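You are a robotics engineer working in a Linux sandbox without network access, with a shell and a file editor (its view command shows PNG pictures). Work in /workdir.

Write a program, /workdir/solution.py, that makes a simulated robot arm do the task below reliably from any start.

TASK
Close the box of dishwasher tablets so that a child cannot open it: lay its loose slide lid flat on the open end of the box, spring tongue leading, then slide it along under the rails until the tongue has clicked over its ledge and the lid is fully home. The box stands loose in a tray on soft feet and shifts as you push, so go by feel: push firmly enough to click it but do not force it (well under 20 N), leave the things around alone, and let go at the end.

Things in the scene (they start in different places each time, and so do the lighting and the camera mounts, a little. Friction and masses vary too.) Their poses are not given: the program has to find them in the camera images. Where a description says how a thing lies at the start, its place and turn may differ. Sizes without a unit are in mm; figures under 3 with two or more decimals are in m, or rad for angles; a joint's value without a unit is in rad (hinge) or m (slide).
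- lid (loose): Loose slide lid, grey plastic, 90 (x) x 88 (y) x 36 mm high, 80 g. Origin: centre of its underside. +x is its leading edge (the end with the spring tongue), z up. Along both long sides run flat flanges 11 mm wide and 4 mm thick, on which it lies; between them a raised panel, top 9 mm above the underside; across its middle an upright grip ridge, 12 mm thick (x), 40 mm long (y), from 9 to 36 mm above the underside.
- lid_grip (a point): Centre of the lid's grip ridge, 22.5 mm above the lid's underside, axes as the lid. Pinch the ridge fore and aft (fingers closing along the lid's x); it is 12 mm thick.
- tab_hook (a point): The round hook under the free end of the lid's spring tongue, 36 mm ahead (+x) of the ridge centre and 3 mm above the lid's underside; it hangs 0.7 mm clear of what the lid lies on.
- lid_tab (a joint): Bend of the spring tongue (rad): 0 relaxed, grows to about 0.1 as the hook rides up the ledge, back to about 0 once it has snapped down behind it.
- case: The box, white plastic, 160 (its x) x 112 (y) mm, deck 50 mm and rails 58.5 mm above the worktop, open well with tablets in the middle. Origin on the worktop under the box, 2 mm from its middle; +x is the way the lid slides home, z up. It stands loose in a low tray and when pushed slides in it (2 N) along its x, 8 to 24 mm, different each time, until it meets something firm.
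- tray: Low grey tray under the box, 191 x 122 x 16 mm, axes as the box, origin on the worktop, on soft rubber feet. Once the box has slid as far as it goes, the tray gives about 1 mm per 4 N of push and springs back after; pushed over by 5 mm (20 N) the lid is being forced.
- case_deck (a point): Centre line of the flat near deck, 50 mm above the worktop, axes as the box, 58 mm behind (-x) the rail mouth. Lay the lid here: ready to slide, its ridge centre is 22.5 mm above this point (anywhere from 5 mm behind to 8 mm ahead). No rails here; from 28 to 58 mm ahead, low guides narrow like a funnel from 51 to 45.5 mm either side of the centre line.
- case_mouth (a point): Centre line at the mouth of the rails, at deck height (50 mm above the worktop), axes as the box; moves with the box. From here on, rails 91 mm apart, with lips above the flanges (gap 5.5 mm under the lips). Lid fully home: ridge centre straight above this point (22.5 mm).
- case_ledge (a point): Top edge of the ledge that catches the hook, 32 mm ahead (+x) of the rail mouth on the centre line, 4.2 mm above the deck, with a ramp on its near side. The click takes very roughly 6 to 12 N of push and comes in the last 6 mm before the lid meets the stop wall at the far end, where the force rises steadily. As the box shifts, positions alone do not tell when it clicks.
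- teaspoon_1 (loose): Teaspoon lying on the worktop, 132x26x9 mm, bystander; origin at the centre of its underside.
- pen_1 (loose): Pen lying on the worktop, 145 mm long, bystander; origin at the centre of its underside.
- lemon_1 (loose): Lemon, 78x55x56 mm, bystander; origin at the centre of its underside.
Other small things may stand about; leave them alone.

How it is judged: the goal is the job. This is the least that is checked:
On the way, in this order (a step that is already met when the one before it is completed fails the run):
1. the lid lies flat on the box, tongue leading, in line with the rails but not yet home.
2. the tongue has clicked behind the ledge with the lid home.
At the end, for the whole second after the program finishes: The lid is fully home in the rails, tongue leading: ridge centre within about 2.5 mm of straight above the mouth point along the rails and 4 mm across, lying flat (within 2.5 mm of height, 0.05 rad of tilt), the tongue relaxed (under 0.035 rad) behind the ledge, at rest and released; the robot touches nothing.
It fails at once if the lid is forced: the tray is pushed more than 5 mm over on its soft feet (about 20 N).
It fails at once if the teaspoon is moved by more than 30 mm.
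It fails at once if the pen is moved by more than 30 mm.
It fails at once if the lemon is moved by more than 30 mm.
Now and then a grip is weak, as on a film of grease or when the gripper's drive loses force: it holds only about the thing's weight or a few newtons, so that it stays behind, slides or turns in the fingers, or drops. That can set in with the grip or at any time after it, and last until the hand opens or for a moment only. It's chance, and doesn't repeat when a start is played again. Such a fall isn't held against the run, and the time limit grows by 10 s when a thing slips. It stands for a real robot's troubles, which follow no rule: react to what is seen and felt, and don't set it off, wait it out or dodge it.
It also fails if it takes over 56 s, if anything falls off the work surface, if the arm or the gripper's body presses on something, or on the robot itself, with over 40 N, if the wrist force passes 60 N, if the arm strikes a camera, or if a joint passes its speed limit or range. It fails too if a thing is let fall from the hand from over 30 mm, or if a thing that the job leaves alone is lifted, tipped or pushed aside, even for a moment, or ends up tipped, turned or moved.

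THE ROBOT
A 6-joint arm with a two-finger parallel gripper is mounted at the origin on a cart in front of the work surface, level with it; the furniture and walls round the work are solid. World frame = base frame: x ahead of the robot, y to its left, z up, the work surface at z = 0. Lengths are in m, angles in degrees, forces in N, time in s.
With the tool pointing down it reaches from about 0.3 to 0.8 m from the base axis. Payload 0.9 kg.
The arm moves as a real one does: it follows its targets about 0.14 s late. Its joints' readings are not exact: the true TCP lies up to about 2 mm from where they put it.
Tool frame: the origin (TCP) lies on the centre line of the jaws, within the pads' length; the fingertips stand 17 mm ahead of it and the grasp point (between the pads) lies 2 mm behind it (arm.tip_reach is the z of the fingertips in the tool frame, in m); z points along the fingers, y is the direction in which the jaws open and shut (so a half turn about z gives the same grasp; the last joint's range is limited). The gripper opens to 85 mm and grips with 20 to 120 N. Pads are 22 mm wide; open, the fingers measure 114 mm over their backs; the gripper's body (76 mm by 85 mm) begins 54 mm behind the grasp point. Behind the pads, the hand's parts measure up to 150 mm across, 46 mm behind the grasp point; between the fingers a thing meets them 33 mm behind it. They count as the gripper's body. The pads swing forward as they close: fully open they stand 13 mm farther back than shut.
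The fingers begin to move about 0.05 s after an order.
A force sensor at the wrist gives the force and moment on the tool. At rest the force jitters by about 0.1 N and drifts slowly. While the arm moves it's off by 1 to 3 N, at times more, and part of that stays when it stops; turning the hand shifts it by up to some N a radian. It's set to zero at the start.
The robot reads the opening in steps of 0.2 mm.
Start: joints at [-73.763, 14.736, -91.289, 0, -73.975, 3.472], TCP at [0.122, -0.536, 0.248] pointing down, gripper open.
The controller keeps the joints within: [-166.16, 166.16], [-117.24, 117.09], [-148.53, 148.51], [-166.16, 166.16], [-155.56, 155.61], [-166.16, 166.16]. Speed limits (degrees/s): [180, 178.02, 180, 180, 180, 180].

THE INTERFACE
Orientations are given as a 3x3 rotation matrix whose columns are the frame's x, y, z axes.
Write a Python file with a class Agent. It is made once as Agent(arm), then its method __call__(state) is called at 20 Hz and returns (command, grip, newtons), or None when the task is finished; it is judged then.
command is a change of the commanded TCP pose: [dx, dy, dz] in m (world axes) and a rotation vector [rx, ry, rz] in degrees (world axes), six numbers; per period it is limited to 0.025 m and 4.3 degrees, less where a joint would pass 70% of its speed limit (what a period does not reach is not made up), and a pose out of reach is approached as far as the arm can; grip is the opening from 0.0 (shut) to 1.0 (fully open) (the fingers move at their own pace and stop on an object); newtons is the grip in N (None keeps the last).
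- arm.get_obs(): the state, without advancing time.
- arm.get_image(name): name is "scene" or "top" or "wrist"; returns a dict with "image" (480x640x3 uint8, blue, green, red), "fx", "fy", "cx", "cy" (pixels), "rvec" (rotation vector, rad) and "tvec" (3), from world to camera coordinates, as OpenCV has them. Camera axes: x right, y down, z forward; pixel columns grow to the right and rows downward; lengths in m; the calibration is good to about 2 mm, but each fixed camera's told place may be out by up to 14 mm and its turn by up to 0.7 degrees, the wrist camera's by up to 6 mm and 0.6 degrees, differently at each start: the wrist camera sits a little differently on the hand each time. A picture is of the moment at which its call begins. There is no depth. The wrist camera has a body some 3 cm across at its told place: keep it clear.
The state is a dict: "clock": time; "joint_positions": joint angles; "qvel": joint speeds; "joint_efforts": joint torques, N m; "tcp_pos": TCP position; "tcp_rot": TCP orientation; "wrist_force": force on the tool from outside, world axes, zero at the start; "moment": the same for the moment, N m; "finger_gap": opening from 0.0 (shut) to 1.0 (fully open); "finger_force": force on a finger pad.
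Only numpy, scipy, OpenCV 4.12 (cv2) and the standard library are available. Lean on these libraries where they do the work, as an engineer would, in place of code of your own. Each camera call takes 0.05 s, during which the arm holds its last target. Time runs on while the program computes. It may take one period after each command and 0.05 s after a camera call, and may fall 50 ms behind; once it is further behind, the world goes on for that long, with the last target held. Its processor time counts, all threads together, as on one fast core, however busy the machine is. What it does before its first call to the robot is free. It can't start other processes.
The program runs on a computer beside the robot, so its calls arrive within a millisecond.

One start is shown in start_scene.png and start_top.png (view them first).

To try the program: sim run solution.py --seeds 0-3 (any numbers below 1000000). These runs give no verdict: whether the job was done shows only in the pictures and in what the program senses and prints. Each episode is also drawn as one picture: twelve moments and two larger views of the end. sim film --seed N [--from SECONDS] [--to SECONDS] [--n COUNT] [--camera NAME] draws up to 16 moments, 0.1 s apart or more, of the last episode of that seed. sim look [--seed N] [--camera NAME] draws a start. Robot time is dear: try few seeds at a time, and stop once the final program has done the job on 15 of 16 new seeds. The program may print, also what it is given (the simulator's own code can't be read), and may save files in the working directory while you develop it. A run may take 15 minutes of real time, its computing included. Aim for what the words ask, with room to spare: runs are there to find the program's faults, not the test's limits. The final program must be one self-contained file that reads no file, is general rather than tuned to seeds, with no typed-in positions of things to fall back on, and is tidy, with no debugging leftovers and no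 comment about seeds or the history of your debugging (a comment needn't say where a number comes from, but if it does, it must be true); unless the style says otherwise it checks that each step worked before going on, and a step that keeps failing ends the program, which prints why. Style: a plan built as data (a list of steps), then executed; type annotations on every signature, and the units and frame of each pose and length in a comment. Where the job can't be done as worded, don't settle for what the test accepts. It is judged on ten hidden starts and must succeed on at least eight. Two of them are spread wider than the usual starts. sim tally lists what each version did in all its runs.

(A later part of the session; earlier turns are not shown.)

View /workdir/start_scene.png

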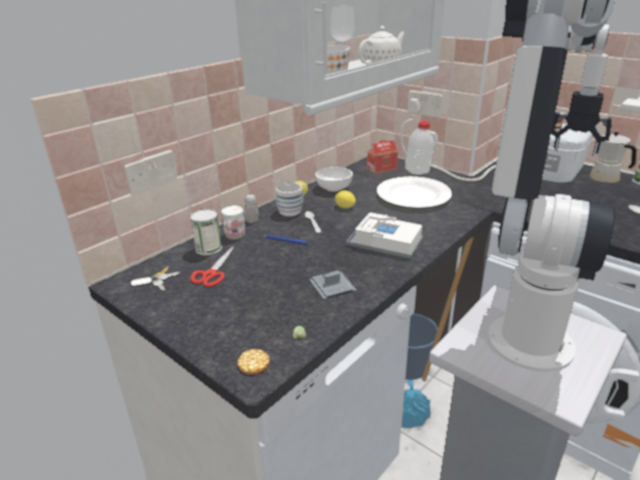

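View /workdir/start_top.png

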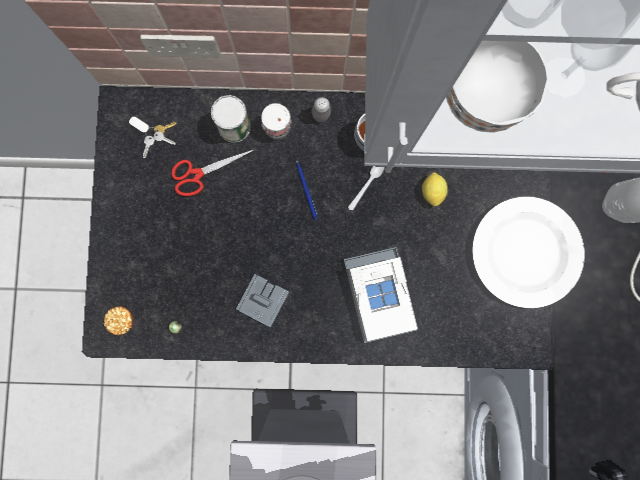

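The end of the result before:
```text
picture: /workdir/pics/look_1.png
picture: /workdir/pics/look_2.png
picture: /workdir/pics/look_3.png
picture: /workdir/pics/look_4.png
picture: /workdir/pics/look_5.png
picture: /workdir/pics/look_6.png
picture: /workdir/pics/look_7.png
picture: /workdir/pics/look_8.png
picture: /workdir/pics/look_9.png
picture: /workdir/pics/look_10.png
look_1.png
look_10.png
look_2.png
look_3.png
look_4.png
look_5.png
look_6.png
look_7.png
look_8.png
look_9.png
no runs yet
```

```bash
cd /workdir; python3 -c "
import cv2,numpy as np
im=[cv2.imread(f'pics/look_{i}.png') for i in range(1,11)]
print([i.shape for i in im])
cv2.imwrite('m1.png',np.vstack([np.hstack(im[0:2]),np.hstack(im[2:4])]))
cv2.imwrite('m2.png',np.vstack([np.hstack(im[4:6]),np.hstack(im[6:8])]))
"
```

View /workdir/m1.png

View /workdir/m2.png

View /workdir/pics/look_9.png

```text
[(480, 640, 3), (480, 640, 3), (480, 640, 3), (480, 640, 3), (480, 640, 3), (480, 640, 3), (480, 640, 3), (480, 640, 3), (480, 640, 3), (480, 640, 3)]
```

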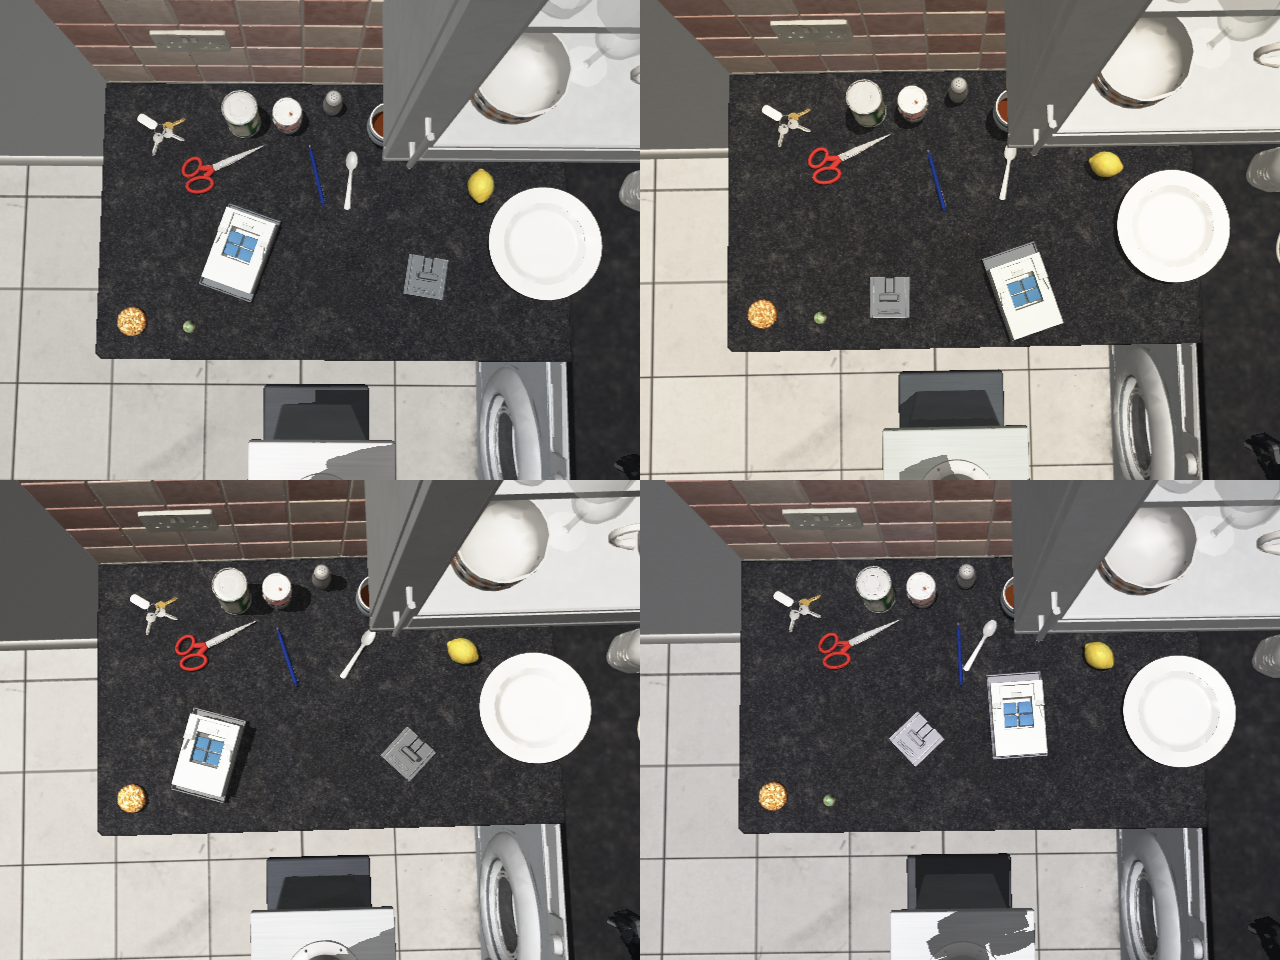

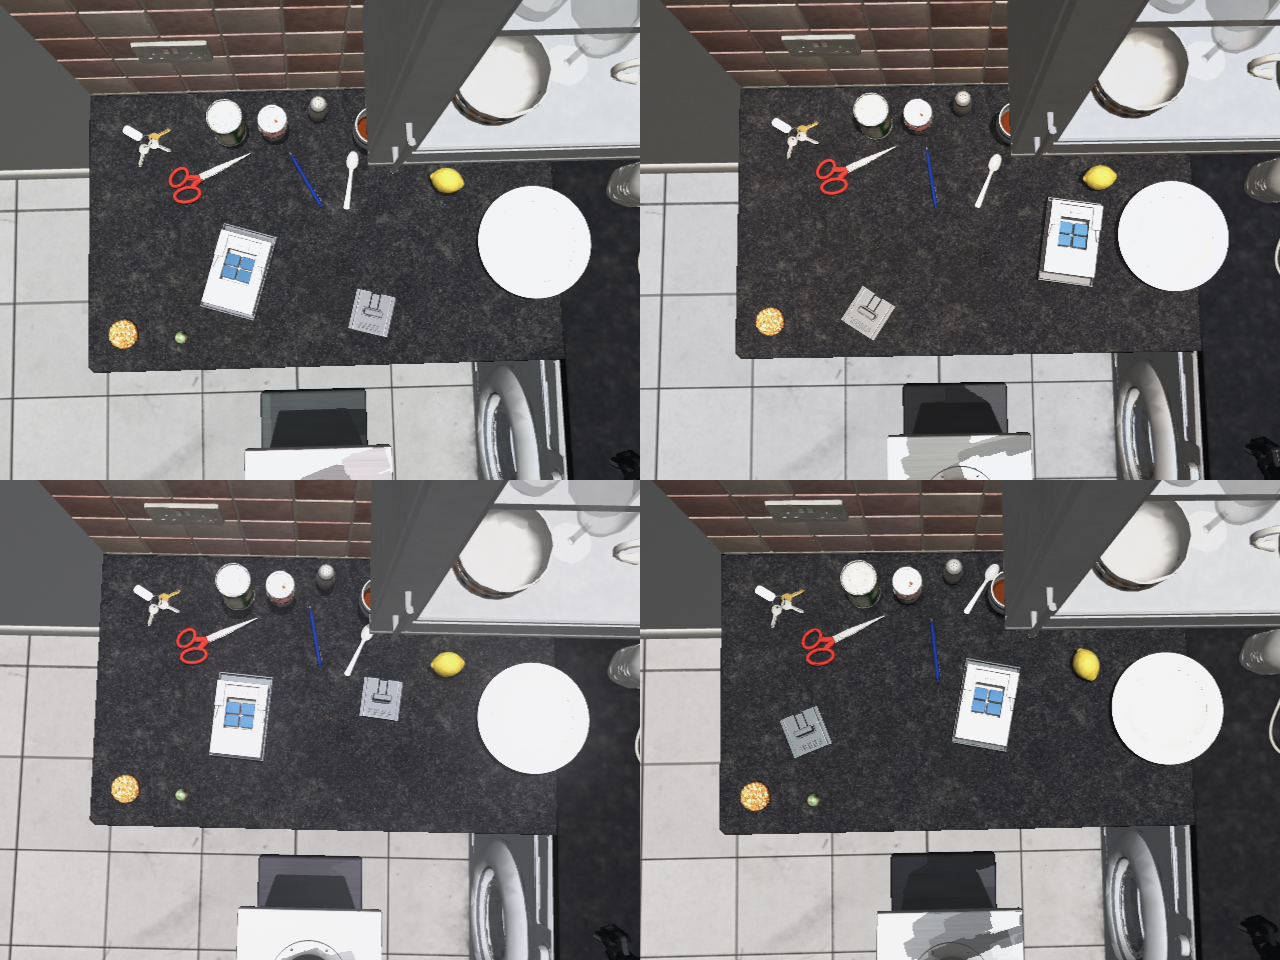

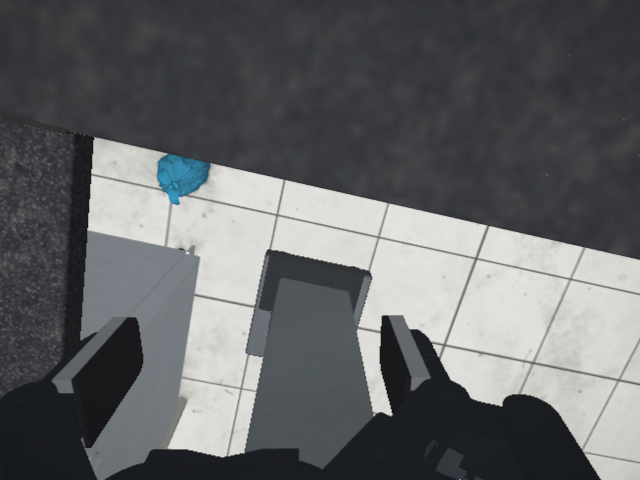

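```bash
cd /workdir; mkdir -p d; cat > probe.py <<'E'
import numpy as np, cv2, pickle, time
class Agent:
    def __init__(s, arm): s.arm=arm
    def __call__(s, st):
        np.set_printoptions(precision=4,suppress=True)
        print(st, s.arm.tip_reach, [a for a in dir(s.arm) if a[0]!='_'])
        d={n:s.arm.get_image(n) for n in('top','scene','wrist')}
        for n,c in d.items():
            R=cv2.Rodrigues(np.array(c['rvec'],float))[0]; p=-R.T@np.array(c['tvec'])
            print(n,c['fx'],c['fy'],c['cx'],c['cy'],p,'\n',R.T)
        print('in tool',st['tcp_rot'].T@(p-st['tcp_pos']),'\n',st['tcp_rot'].T@R.T)
        pickle.dump((st,d),open('d/probe.pkl','wb'))
        return None
E
sim run probe.py --seeds 0; ls d
```

```text
seed 0: ran (1.45 s)
  peaks (forces smoothed over 0.04 s; joint_speed as a share of its limit): {'wrist_N': 0.08, 'joint_speed': 0.0}
  printed:
    {'clock': 0.0, 'joint_positions': array([-73.7629,  14.7626, -91.3262,   0.004 , -73.9745,   3.4714]), 'qvel': array([ 0.0962, -0.0577, -0.2046, -0.1106, -0.1856,  0.0072]), 'joint_efforts': array([  0.0023, -20.6802,  16.7397,  -0.576 ,  -0.0059,   0.0019]), 'tcp_pos': array([ 0.1215, -0.5361,  0.2477]), 'tcp_rot': array([[ 0.2209, -0.9753, -0.0002],
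           [-0.9753, -0.2209,  0.0011],
           [-0.0011, -0.    , -1.    ]]), 'wrist_force': array([0., 0., 0.]), 'moment': array([-0.    , -0.0005,  0.0003]), 'finger_force': 0.0, 'finger_gap': 1.000152224824356} 0.017 ['Unreachable', 'get_image', 'get_obs', 'tip_reach']
    top 634.8078393534818 634.8078393534818 307.78515908008666 239.45162200304557 [0.4633 0.035  1.4188] 
     [[-0.003  -0.9955  0.0947]
     [-1.      0.0029 -0.0013]
     [ 0.0011 -0.0947 -0.9955]]
    scene 497.0013474916103 497.0013474916103 318.2877795606774 232.3686404305309 [-0.2067  0.8968  0.6942] 
     [[-0.7737 -0.2864  0.5651]
     [-0.6331  0.3834 -0.6725]
     [-0.0241 -0.878  -0.478 ]]
    wrist 404.62339392589774 404.62339392589774 314.9474146520835 233.7006200209379 [ 0.1168 -0.6138  0.3742] 
     [[-0.9754 -0.2107 -0.065 ]
     [-0.2205  0.9322  0.287 ]
     [ 0.0001  0.2943 -0.9557]]
    in tool [ 0.0746  0.0217 -0.1265] 
     [[-0.0004 -0.9561 -0.2932]
     [ 1.     -0.0004  0.    ]
     [-0.0001 -0.2932  0.9561]]
1 run
probe.pkl
```

```bash
cd /workdir; cat > u.py <<'E'
import numpy as np, cv2, pickle
np.set_printoptions(precision=4,suppress=True,linewidth=150)
def cam(c):
    R=cv2.Rodrigues(np.array(c['rvec'],float))[0]; t=np.array(c['tvec'],float)
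    K=np.array([[c['fx'],0,c['cx']],[0,c['fy'],c['cy']],[0,0,1]]); return K,R,t
def ray(c,u,v):
    K,R,t=cam(c); return -R.T@t, R.T@np.linalg.solve(K,[u,v,1])
def onz(c,u,v,z):
    o,d=ray(c,u,v); return o+d*(z-o[2])/d[2]
def tri(obs):
    A=np.zeros((3,3));b=np.zeros(3)
    for c,u,v in obs:
        o,d=ray(c,u,v); d/=np.linalg.norm(d); M=np.eye(3)-np.outer(d,d); A+=M;b+=M@o
    return np.linalg.solve(A,b)
E
python3 -c "
from u import *
st,d=pickle.load(open('d/probe.pkl','rb'))
cv2.imwrite('m1.png',np.vstack([cv2.resize(d[n]['image'],None,fx=2,fy=2,interpolation=cv2.INTER_CUBIC) for n in ('scene',)]))
cv2.imwrite('m2.png',np.vstack([cv2.resize(d[n]['image'],None,fx=2,fy=2,interpolation=cv2.INTER_CUBIC) for n in ('top',)]))
"
```

View /workdir/m1.png

View /workdir/m2.png

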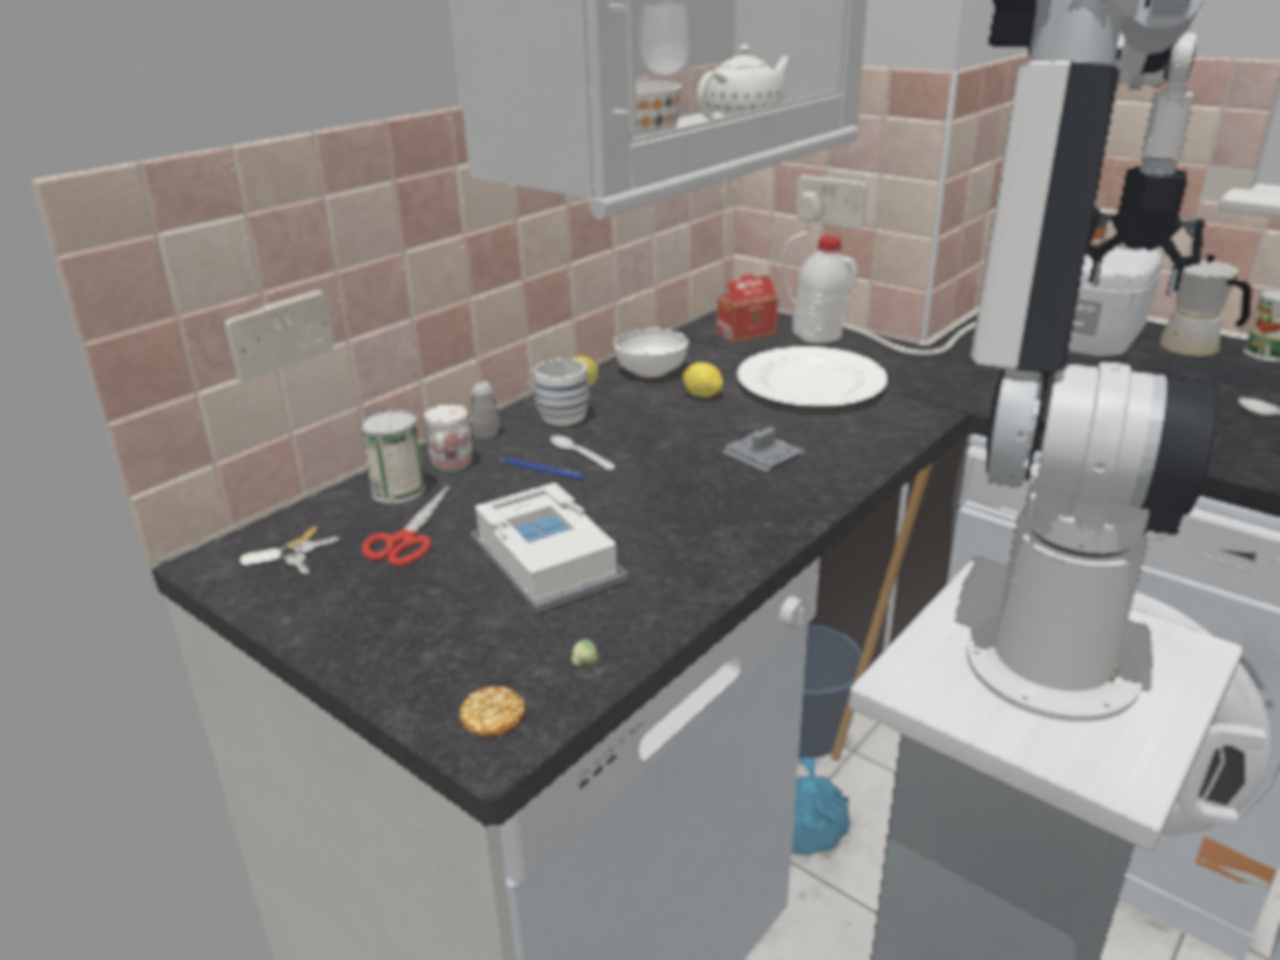

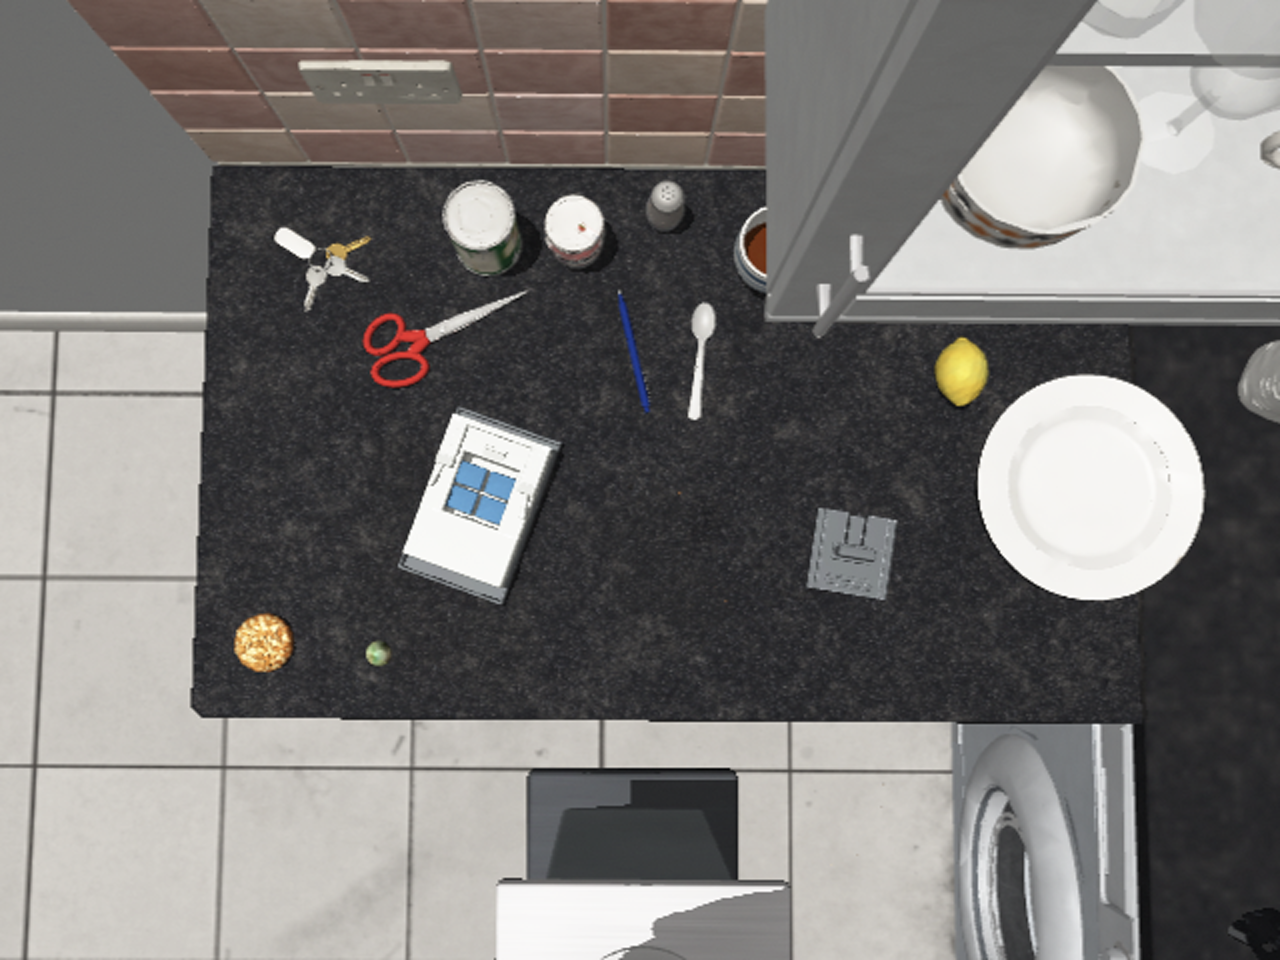

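```bash
cd /workdir; python3 -c "
from u import *
st,d=pickle.load(open('d/probe.pkl','rb'))
S,T=d['scene'],d['top']
print('cab corner',tri([(S,298.5,106),(T,384,160)]))
print('handle',tri([(S,305,56),(T,412,143)]))
for u,v in [(107,83),(96,355),(570,360),(545,244),(426,276),(240,252)]: print(u,v,onz(T,u,v,0))
K,R,t=cam(S)
for z in (0,.1,.2,.3,.4):
  p=K@(R@(st['tcp_pos']+[0,0,z])+t); print(z,p[:2]/p[2]*2)
"
```

```text
cab corner [ 0.6961 -0.1004  0.3537]
handle [ 0.6929 -0.1284  0.4792]
107 83 [0.9608 0.4934 0.    ]
96 355 [0.3436 0.5011 0.    ]
570 360 [ 0.3294 -0.5446  0.    ]
545 244 [ 0.5865 -0.4993  0.    ]
426 276 [ 0.5155 -0.2307  0.    ]
240 252 [0.5705 0.1851 0.    ]
0 [1120.9829  281.3121]
0.1 [1136.7739  208.2558]
0.2 [1153.7565  129.6866]
0.3 [1172.0708   44.9561]
0.4 [1191.88    -46.6902]
```

```bash
cd /workdir; cat > probe.py <<'E'
import numpy as np, cv2, pickle, time
from scipy.spatial.transform import Rotation as Rot
def cam(c):
    R=cv2.Rodrigues(np.array(c['rvec'],float))[0]; t=np.array(c['tvec'],float)
    K=np.array([[c['fx'],0,c['cx']],[0,c['fy'],c['cy']],[0,0,1]]); return K,R,t
def ortho(c,z,x0=0.28,y0=-0.45,res=0.002,n=(260,450)):
    K,R,t=cam(c)
    H=K@np.c_[R[:,1]*res,R[:,0]*res,R@[x0,y0,z]+t]
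    return cv2.warpPerspective(c['image'],H,(n[1],n[0]),flags=cv2.INTER_LINEAR|cv2.WARP_INVERSE_MAP)
def find(c,z,size,box):
    o=ortho(c,z); g=o.min(2); bg=np.median(g)
    m=(g>(bg*1.6 if not box else 0.5*(bg+255)+10)).astype(np.uint8)
    blue=(o[...,0].astype(int)-o[...,2]>50)
    if box: m|=blue
    m=cv2.morphologyEx(m,cv2.MORPH_CLOSE,np.ones((3,3)))
    cs,_=cv2.findContours(m,cv2.RETR_EXTERNAL,cv2.CHAIN_APPROX_NONE); m[:]=0; cv2.drawContours(m,cs,-1,1,-1)
    m=cv2.morphologyEx(m,cv2.MORPH_OPEN,cv2.getStructuringElement(cv2.MORPH_ELLIPSE,(9,9)))
    best=None
    for k in cv2.findContours(m,cv2.RETR_EXTERNAL,cv2.CHAIN_APPROX_NONE)[0]:
        (u,v),(w,h),a=cv2.minAreaRect(k)
        if w<h: w,h,a=h,w,a+90
        e=abs(w*.002-size[0])+abs(h*.002-size[1])+0.1*(1-cv2.contourArea(k)/max(w*h,1))
        yaw=90-a; per=180 if box else 90
        yaw=(yaw+per/2)%per-per/2
        if best is None or e<best[0]: best=(e,0.28+v*.002,-0.45+u*.002,yaw)
    return best
def down(yaw): return Rot.from_euler('z',yaw,degrees=True).as_matrix()@np.diag([1,-1,-1.])
class Agent:
    def __init__(s, arm): s.arm=arm; s.g=s.run(); s.log=[]; s.grip=1.
    def __call__(s, st):
        s.st=st
        return next(s.g,None)
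    def move(s,p,yaw,v=0.25):
        p0=s.st['tcp_pos'].copy(); R0=s.st['tcp_rot']; y0=np.degrees(np.arctan2(R0[1,0],R0[0,0]))
        cyl=lambda p:np.array([np.hypot(p[0],p[1]),np.arctan2(p[1],p[0]),p[2]])
        a,b=cyl(p0),cyl(p); T=max(np.linalg.norm(p-p0)/v,abs(yaw-y0)/50,0.5); n=int(T*20)
        pc,Rc=p0,R0
        for i in range(1,n+1):
            u=i/n; u=u*u*(3-2*u); c=a+(b-a)*u; q=np.array([c[0]*np.cos(c[1]),c[0]*np.sin(c[1]),c[2]]); R=down(y0+(yaw-y0)*u)
            yield np.r_[q-pc,np.degrees(Rot.from_matrix(R@Rc.T).as_rotvec())],s.grip,None
            pc,Rc=q,R
        for i in range(10):
            yield np.zeros(6),s.grip,None
            if i in(3,5,7,9): print('  err',i,np.round((s.st['tcp_pos']-p)*1e3,2),end='')
        print('\n',round(s.st['clock'],2),s.st['joint_positions'].round(1),s.st['wrist_force'].round(2))
    def shot(s,n): s.log.append((n,s.st,s.arm.get_image('wrist')))
    def run(s):
        top=s.arm.get_image('top'); s.log.append(('top',s.st,top))
        L=find(top,0.006,(.09,.088),0); B=find(top,0.05,(.16,.112),1); print(L,B)
        for n,o,z0 in (('lid',L,0),('box',B,.04)):
            for yaw,z,off in ((o[3]-90,.13,0.02),(o[3]-90,.07,0.02),(o[3],.10,0.02)):
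                p=np.array([min(o[1],.58),o[2],z+z0])-down(yaw)[:,0]*off*0
                yield from s.move(p,yaw); s.shot(n)
            yield from s.move(p+[0,0,.05],yaw)
        pickle.dump(s.log,open('d/p_%d.pkl'%int(L[1]*1e4),'wb'))
E
python3 -c "
from u import *
import probe
st,d=pickle.load(open('d/probe.pkl','rb'))
for i in range(1,9):
  c=dict(d['top']); c['image']=cv2.imread(f'pics/look_{i}.png')
  print(np.array(probe.find(c,0.006,(.09,.088),0)),np.array(probe.find(c,0.05,(.16,.112),1)))
"
sim run probe.py --seeds 0; ls d
```

```text
[ 0.0097  0.5148 -0.2281 -9.4623] [  0.01     0.5722   0.1845 -19.6538]
[0.0091 0.47   0.163  0.    ] [ 0.008   0.4728 -0.1343 17.9279]
[  0.0076   0.5214  -0.1889 -43.1524] [  0.0214   0.5202   0.2539 -14.0362]
[ 0.0082  0.5555  0.1038 43.727 ] [ 0.0307  0.602  -0.1188  3.6914]
[  0.0104   0.4354  -0.1078 -13.2405] [  0.0252   0.5267   0.1873 -14.5345]
[  0.0071   0.4353   0.2107 -32.4712] [ 0.0246  0.589  -0.2366 -9.1623]
[ 0.007   0.6453 -0.1306 -8.1301] [ 0.0184  0.6029  0.1829 -7.125 ]
[ 0.0107  0.5719  0.3512 22.249 ] [  0.0122   0.6268  -0.0513 -10.823 ]
seed 0: ran (15.2 s)
  peaks (forces smoothed over 0.04 s; joint_speed as a share of its limit): {'wrist_N': 1.07, 'joint_speed': 0.57}
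  printed:
    (0.009671222698294919, 0.5148108215332031, -0.2281351318359375, -9.462322235107422) (0.010004394241248389, 0.5722443237304689, 0.18448413085937504, -19.653823852539062)
      err 3 [ 0.77 -0.61  1.86]  err 5 [ 0.43 -0.65  1.34]  err 7 [ 0.23 -0.64  1.03]  err 9 [ 0.1  -0.63  0.83]
     2.6 [-20.5  22.8 -96.5  -0.1 -60.6  79. ] [ 0.55 -0.23 -0.07]
      err 3 [-0.52  0.32 -0.5 ]  err 5 [-0.18  0.23 -0.5 ]  err 7 [-0.12  0.21 -0.51]  err 9 [-0.1   0.21 -0.51]
     3.65 [-20.5  27.5 -98.8  -0.1 -53.8  79. ] [ 0.43 -0.06  0.05]
      err 3 [-1.23  0.73 -2.33]  err 5 [-0.54  0.64 -1.19]  err 7 [-0.2   0.55 -0.55]  err 9 [-0.03  0.51 -0.22]
     5.95 [-20.5  25.1 -97.8   0.  -57.2 -11. ] [-1.66 -0.73 -0.08]
      err 3 [0.65 0.28 0.61]  err 5 [0.28 0.13 0.62]  err 7 [ 0.12 -0.07  0.62]  err 9 [ 0.06 -0.19  0.62]
     7.0 [-20.5  21.5 -95.6   0.  -62.9 -11. ] [-1.98 -0.38 -0.1 ]
      err 3 [ 0.85 -1.8   1.59]  err 5 [ 0.57 -1.42  0.79]  err 7 [ 0.37 -1.07  0.29]  err 9 [ 0.21 -0.71  0.05]
     9.5 [ 21.   25.1 -87.8   0.  -67.  130.7] [ 0.79 -0.44 -0.01]
      err 3 [-0.29  0.59 -0.1 ]  err 5 [-0.02  0.72 -0.19]  err 7 [-0.1   0.68 -0.35]  err 9 [-0.19  0.66 -0.44]
     10.55 [ 21.1  28.9 -90.7   0.  -60.4 130.7] [ 1.03 -0.36  0.07]
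      err 3 [-1.39  0.19 -2.63]  err 5 [-0.84  0.41 -1.34]  err 7 [-0.56  0.51 -0.63]  err 9 [-0.42  0.57 -0.26]
     12.85 [ 21.1  26.9 -89.4   0.  -63.7  40.7] [-1.74 -0.39  0.04]
      err 3 [ 0.58 -0.51  0.61]  err 5 [ 0.31 -0.64  0.6 ]  err 7 [ 0.25 -0.67  0.6 ]  err 9 [ 0.24 -0.67  0.6 ]
     13.9 [ 21.   24.1 -86.6   0.  -69.3  40.7] [-1.67 -0.51  0.  ]
seed 0 drawn, picture: /workdir/pics/film_2_0.png
1 run
p_5148.pkl
probe.pkl
```

```bash
cd /workdir; python3 -c "
from u import *
L=pickle.load(open('d/p_5148.pkl','rb'))
im=[l[2]['image'] for l in L[1:]]
cv2.imwrite('m1.png',np.vstack([np.hstack([im[i],im[i+3]]) for i in range(3)]))
"
```

View /workdir/m1.png

View /workdir/pics/film_2_0.png

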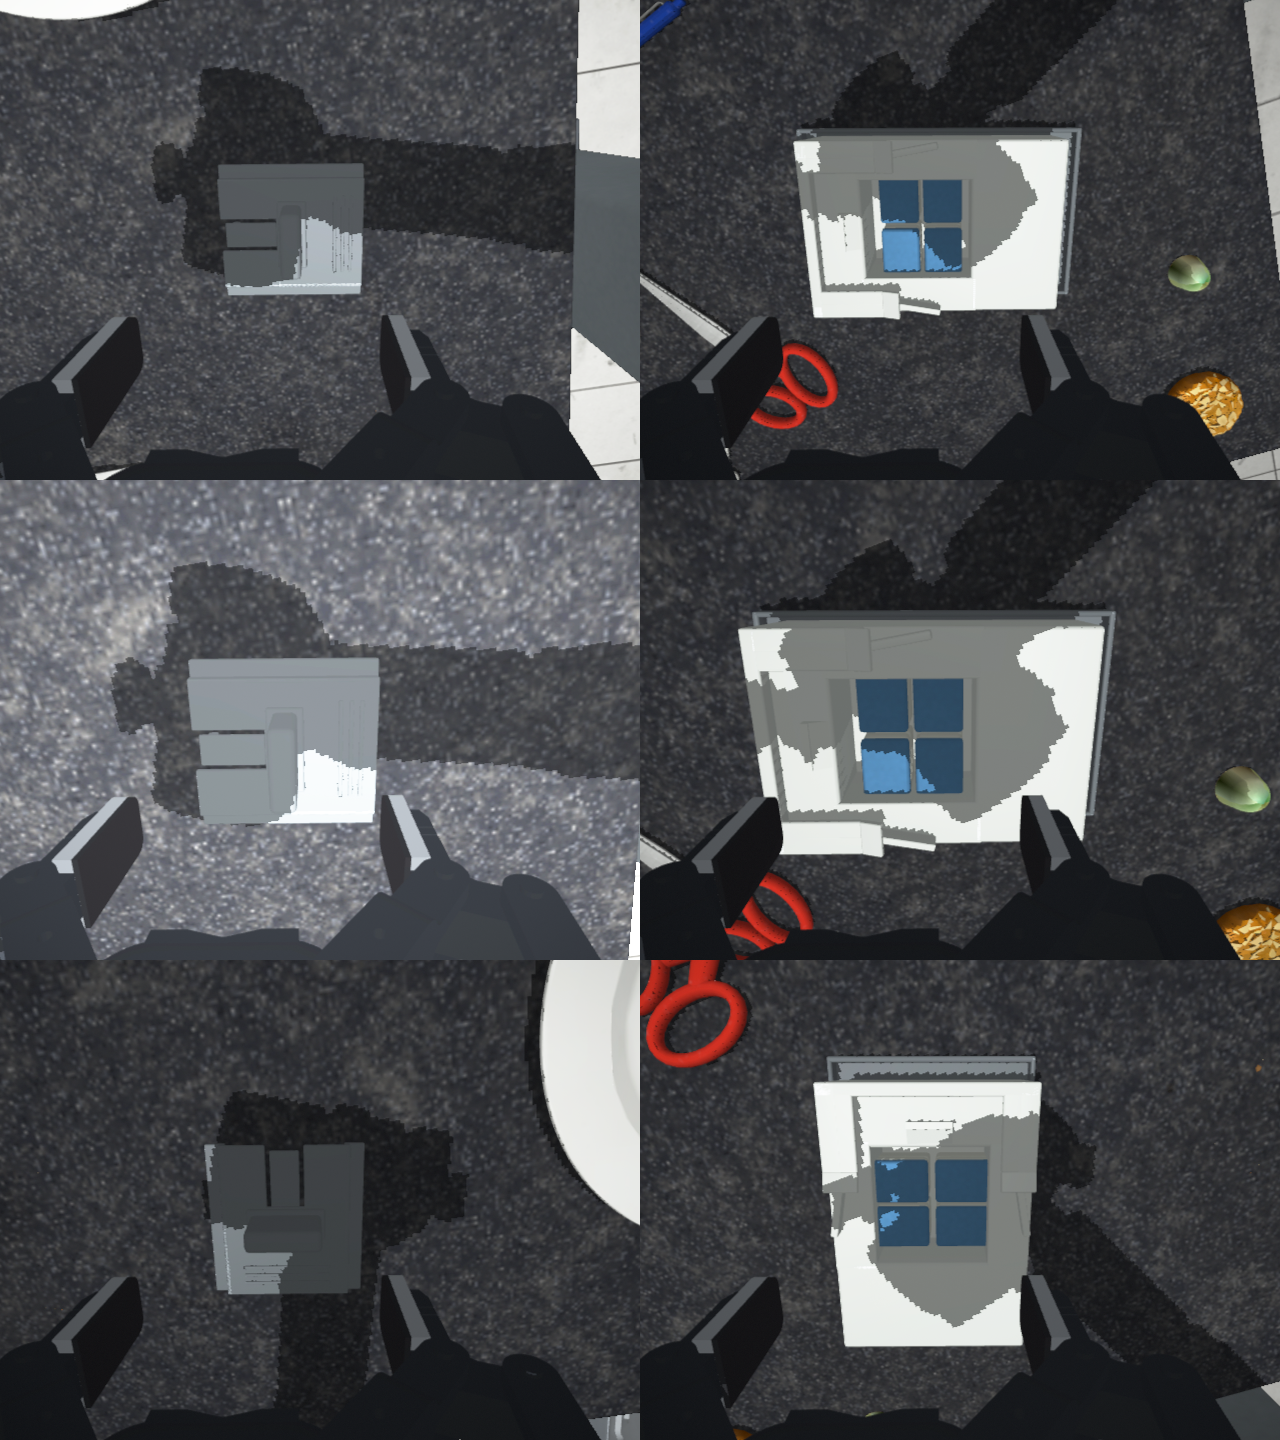

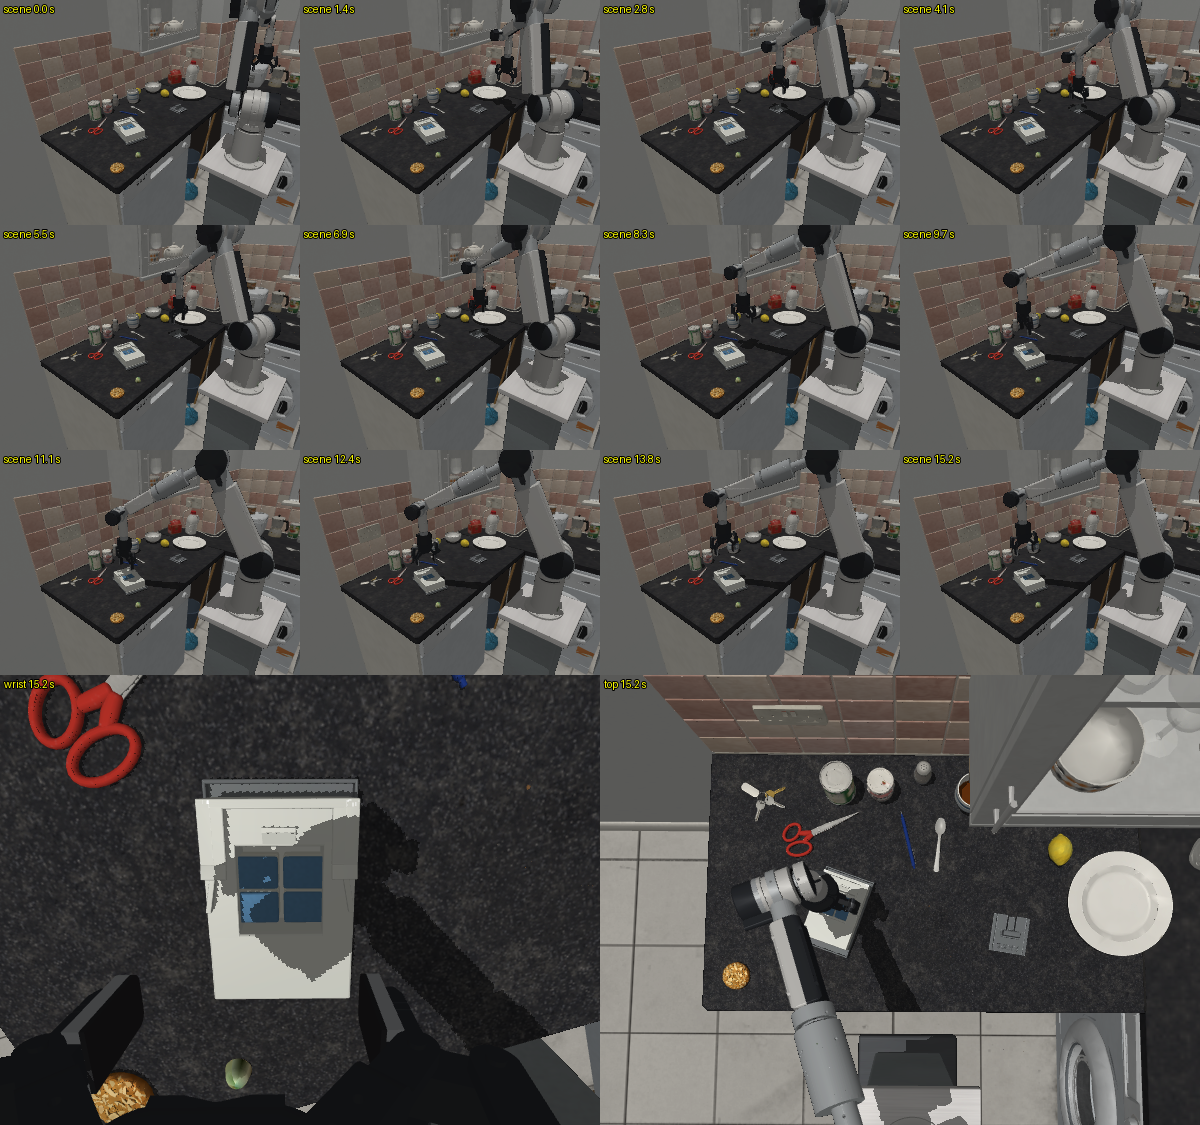

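```bash
cd /workdir; cat >> u.py <<'E'
def rect(c,x,y,yaw,z,half=(0.1,0.07),res=0.0002,grid=True):
    K,R,t=cam(c); a=np.radians(yaw); ex=np.array([np.cos(a),np.sin(a),0]); ey=np.array([-ex[1],ex[0],0])
    o=np.array([x,y,z])-ex*half[0]+ey*half[1]
    H=K@np.c_[R@ex*res,-R@ey*res,R@o+t]
    im=cv2.warpPerspective(c['image'],H,(int(2*half[0]/res),int(2*half[1]/res)),flags=cv2.INTER_CUBIC|cv2.WARP_INVERSE_MAP)
    return im
E
python3 -c "
from u import *
L=pickle.load(open('d/p_5148.pkl','rb'))
cv2.imwrite('m1.png',np.vstack([rect(L[i][2],.5722,.1845,-19.65,.05) for i in (5,6)]))
cv2.imwrite('m2.png',np.hstack([rect(L[i][2],.5148,-.228,-9.46,.009,(.065,.065)) for i in (2,3)]))
"
```

View /workdir/m1.png

View /workdir/m2.png

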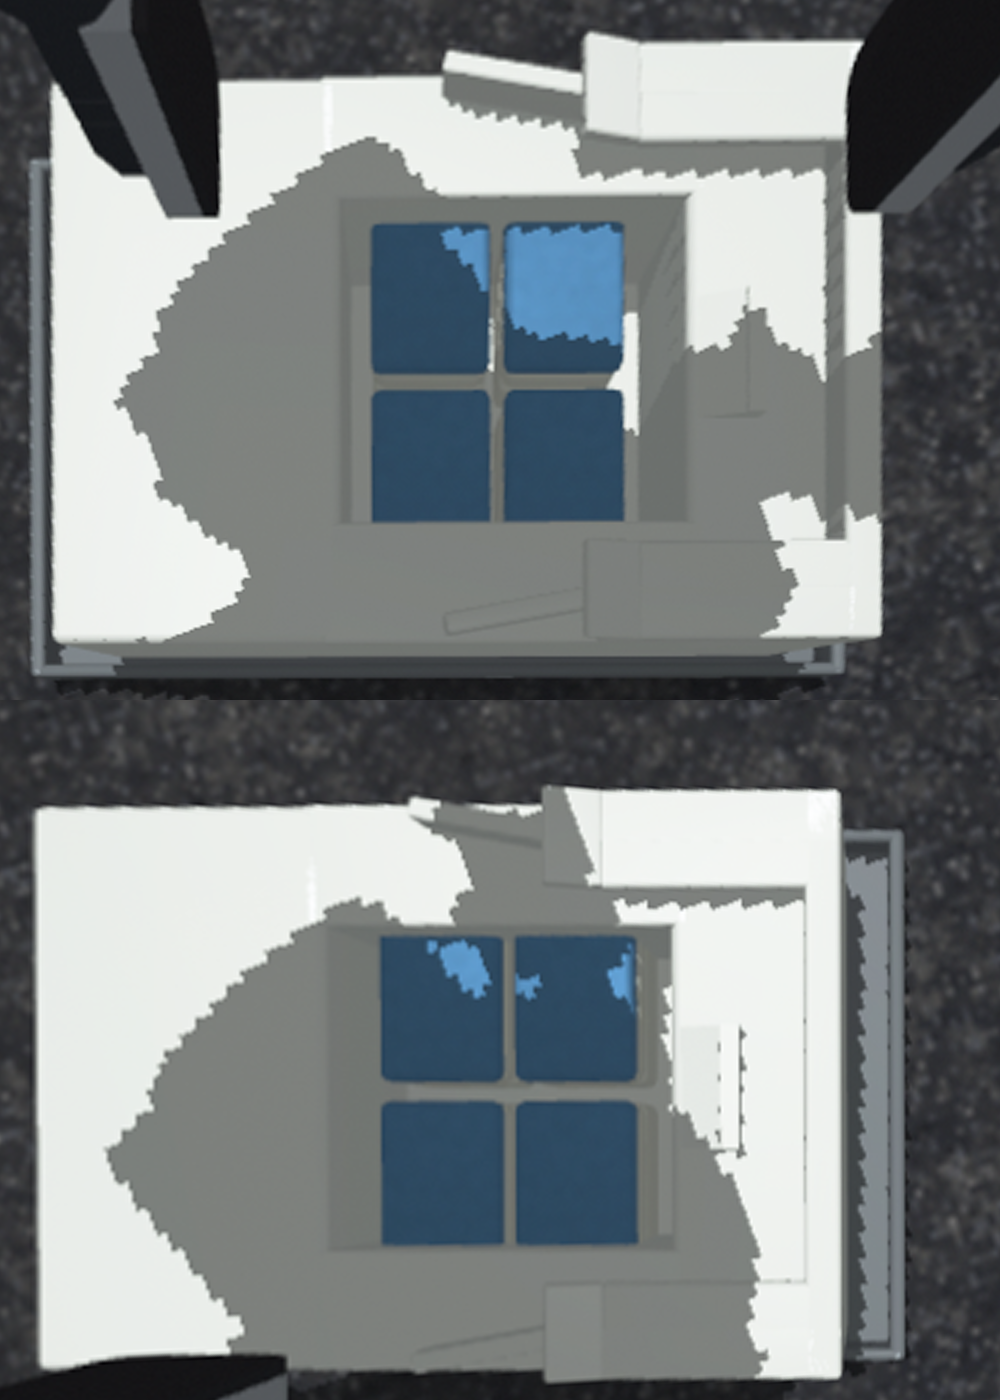

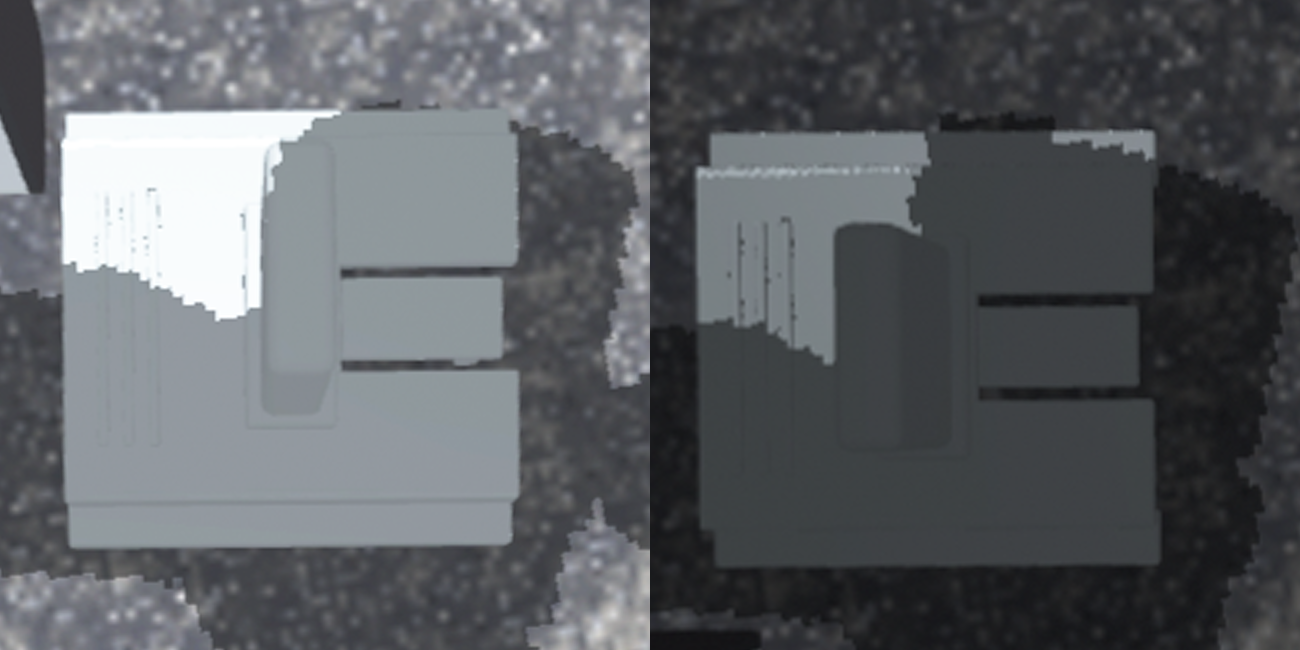

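```bash
cd /workdir; mkdir -p looks; time (for s in $(seq 100 139); do f=$(sim look --seed $s --camera top | awk '{print $2}'); cp $f looks/$s.png; done); python3 -c "
from u import *
import probe
st,d=pickle.load(open('d/probe.pkl','rb'))
ims=[]
for i in range(100,140):
  c=dict(d['top']); c['image']=cv2.imread(f'looks/{i}.png'); ims.append(cv2.resize(c['image'][120:380,120:560],None,fx=.7,fy=.7,interpolation=cv2.INTER_AREA))
  print(i,np.array(probe.find(c,0.006,(.09,.088),0)),np.array(probe.find(c,0.05,(.16,.112),1)))
cv2.imwrite('m1.png',np.vstack([np.hstack(ims[i*5:i*5+5]) for i in range(8)]))
"
```

View /workdir/m1.png

```text
100 [  0.0085   0.5488   0.0168 -33.6901] [  0.0044   0.5452   0.2186 -18.4349]
101 [  0.008    0.5807   0.1408 -14.9314] [ 0.0182  0.47   -0.1913  1.5074]
102 [ 0.0078  0.5698 -0.0966 26.565 ] [ 0.0183  0.567   0.1834 -6.7098]
103 [0.0069 0.601  0.206  0.    ] [ 0.0063  0.4593 -0.1658 13.6713]
104 [ 0.0035  0.599  -0.112   0.    ] [  0.0114   0.4995   0.2291 -14.0362]
105 [ 0.0074  0.5566 -0.0954 20.1363] [0.0218 0.561  0.271  2.0826]
106 [  0.0078   0.5475   0.2163 -33.6901] [ 0.0052  0.4692 -0.1513 -2.3859]
107 [  0.0075   0.6216  -0.2163 -41.9872] [ 0.0065  0.5355  0.1085 10.4077]
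108 [ 0.0099  0.5904 -0.2775 23.4986] [ 0.023   0.4664  0.2761 -7.125 ]
109 [0.0119 0.4985 0.2373 4.2364] [ 0.0252  0.4632 -0.2303 -8.1301]
110 [ 0.0081  0.5155  0.2667 32.9052] [ 0.0062  0.4848 -0.0187 -1.4321]
111 [ 0.0104  0.592  -0.2784 38.6598] [0.0098 0.4856 0.227  8.3257]
112 [  0.0078   0.6007  -0.0837 -20.2249] [  0.005    0.4451   0.1183 -18.4349]
113 [  0.007    0.6319  -0.0059 -25.641 ] [0.0213 0.5208 0.2733 3.8141]
114 [ 0.0077  0.6497  0.1255 -4.3987] [ 0.0357  0.4656 -0.1729  8.1301]
115 [  0.0083   0.5667   0.1133 -17.2415] [ 0.0083  0.5796 -0.2186 12.5288]
116 [ 0.0087  0.532  -0.1893  2.4896] [ 0.0224  0.5332  0.1568 16.9661]
117 [  0.0074   0.5769  -0.0941 -16.2602] [ 0.0125  0.484   0.255  -6.8428]
118 [  0.0075   0.6237   0.2535 -43.6028] [  0.0063   0.5451  -0.2065 -13.134 ]
119 [  0.0081   0.476   -0.0373 -20.3231] [  0.0221   0.5283   0.3237 -12.9946]
120 [  0.009    0.4488  -0.0155 -11.8887] [0.0221 0.4771 0.1471 5.8774]
121 [  0.0123   0.5526  -0.1959 -11.3099] [0.0072 0.4783 0.2573 4.2891]
122 [  0.0092   0.4648  -0.2172 -38.6598] [  0.01     0.5767   0.1343 -10.3048]
123 [  0.0069   0.6238   0.1576 -26.5651] [  0.0041   0.5774  -0.0026 -14.0362]
124 [ 0.0103  0.4135  0.0754 12.5288] [ 0.0229  0.4577 -0.1377 10.6197]
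125 [ 0.007   0.5528 -0.0614 23.9625] [  0.0061   0.5513   0.2508 -13.2405]
126 [ 0.009   0.5074 -0.0914 30.4655] [ 0.0245  0.5724  0.1951 19.9831]
127 [ 0.0096  0.4908 -0.042  17.2415] [ 0.0098  0.5254  0.2241 16.9908]
128 [  0.0092   0.4297   0.3017 -31.4296] [ 0.0075  0.5206 -0.0004 -2.8624]
129 [  0.0098   0.5543   0.1372 -13.4957] [ 0.0242  0.5179 -0.1828 14.0362]
130 [ 0.0087  0.6038  0.241  -8.9726] [ 0.0253  0.5444 -0.088  -1.7624]
131 [ 0.0078  0.497  -0.134  -8.8807] [  0.0072   0.6333   0.1407 -14.9314]
132 [ 0.0295  0.6237  0.0995 23.4986] [ 0.0084  0.572  -0.1698 12.9946]
133 [ 0.0081  0.4303 -0.113  41.4237] [0.0046 0.5995 0.1245 4.0856]
134 [ 0.0105  0.4365  0.2044 10.3048] [ 0.0074  0.4511 -0.1517 10.7843]
135 [ 0.0095  0.465  -0.0939  2.2906] [ 0.0073  0.5013  0.1001 18.435 ]
136 [  0.0091   0.5795  -0.1947 -11.3099] [ 0.0253  0.6124  0.0647 -7.0165]
137 [ 0.0099  0.5519 -0.0674 11.3099] [0.0269 0.5435 0.1828 5.7106]
138 [  0.0073   0.5934  -0.0428 -18.4349] [ 0.0079  0.6289  0.1448 17.354 ]
139 [  0.0075   0.5168  -0.2729 -20.8545] [  0.0062   0.4588   0.2934 -18.4349]

real	6m47.434s
user	0m2.224s
sys	0m1.679s
```

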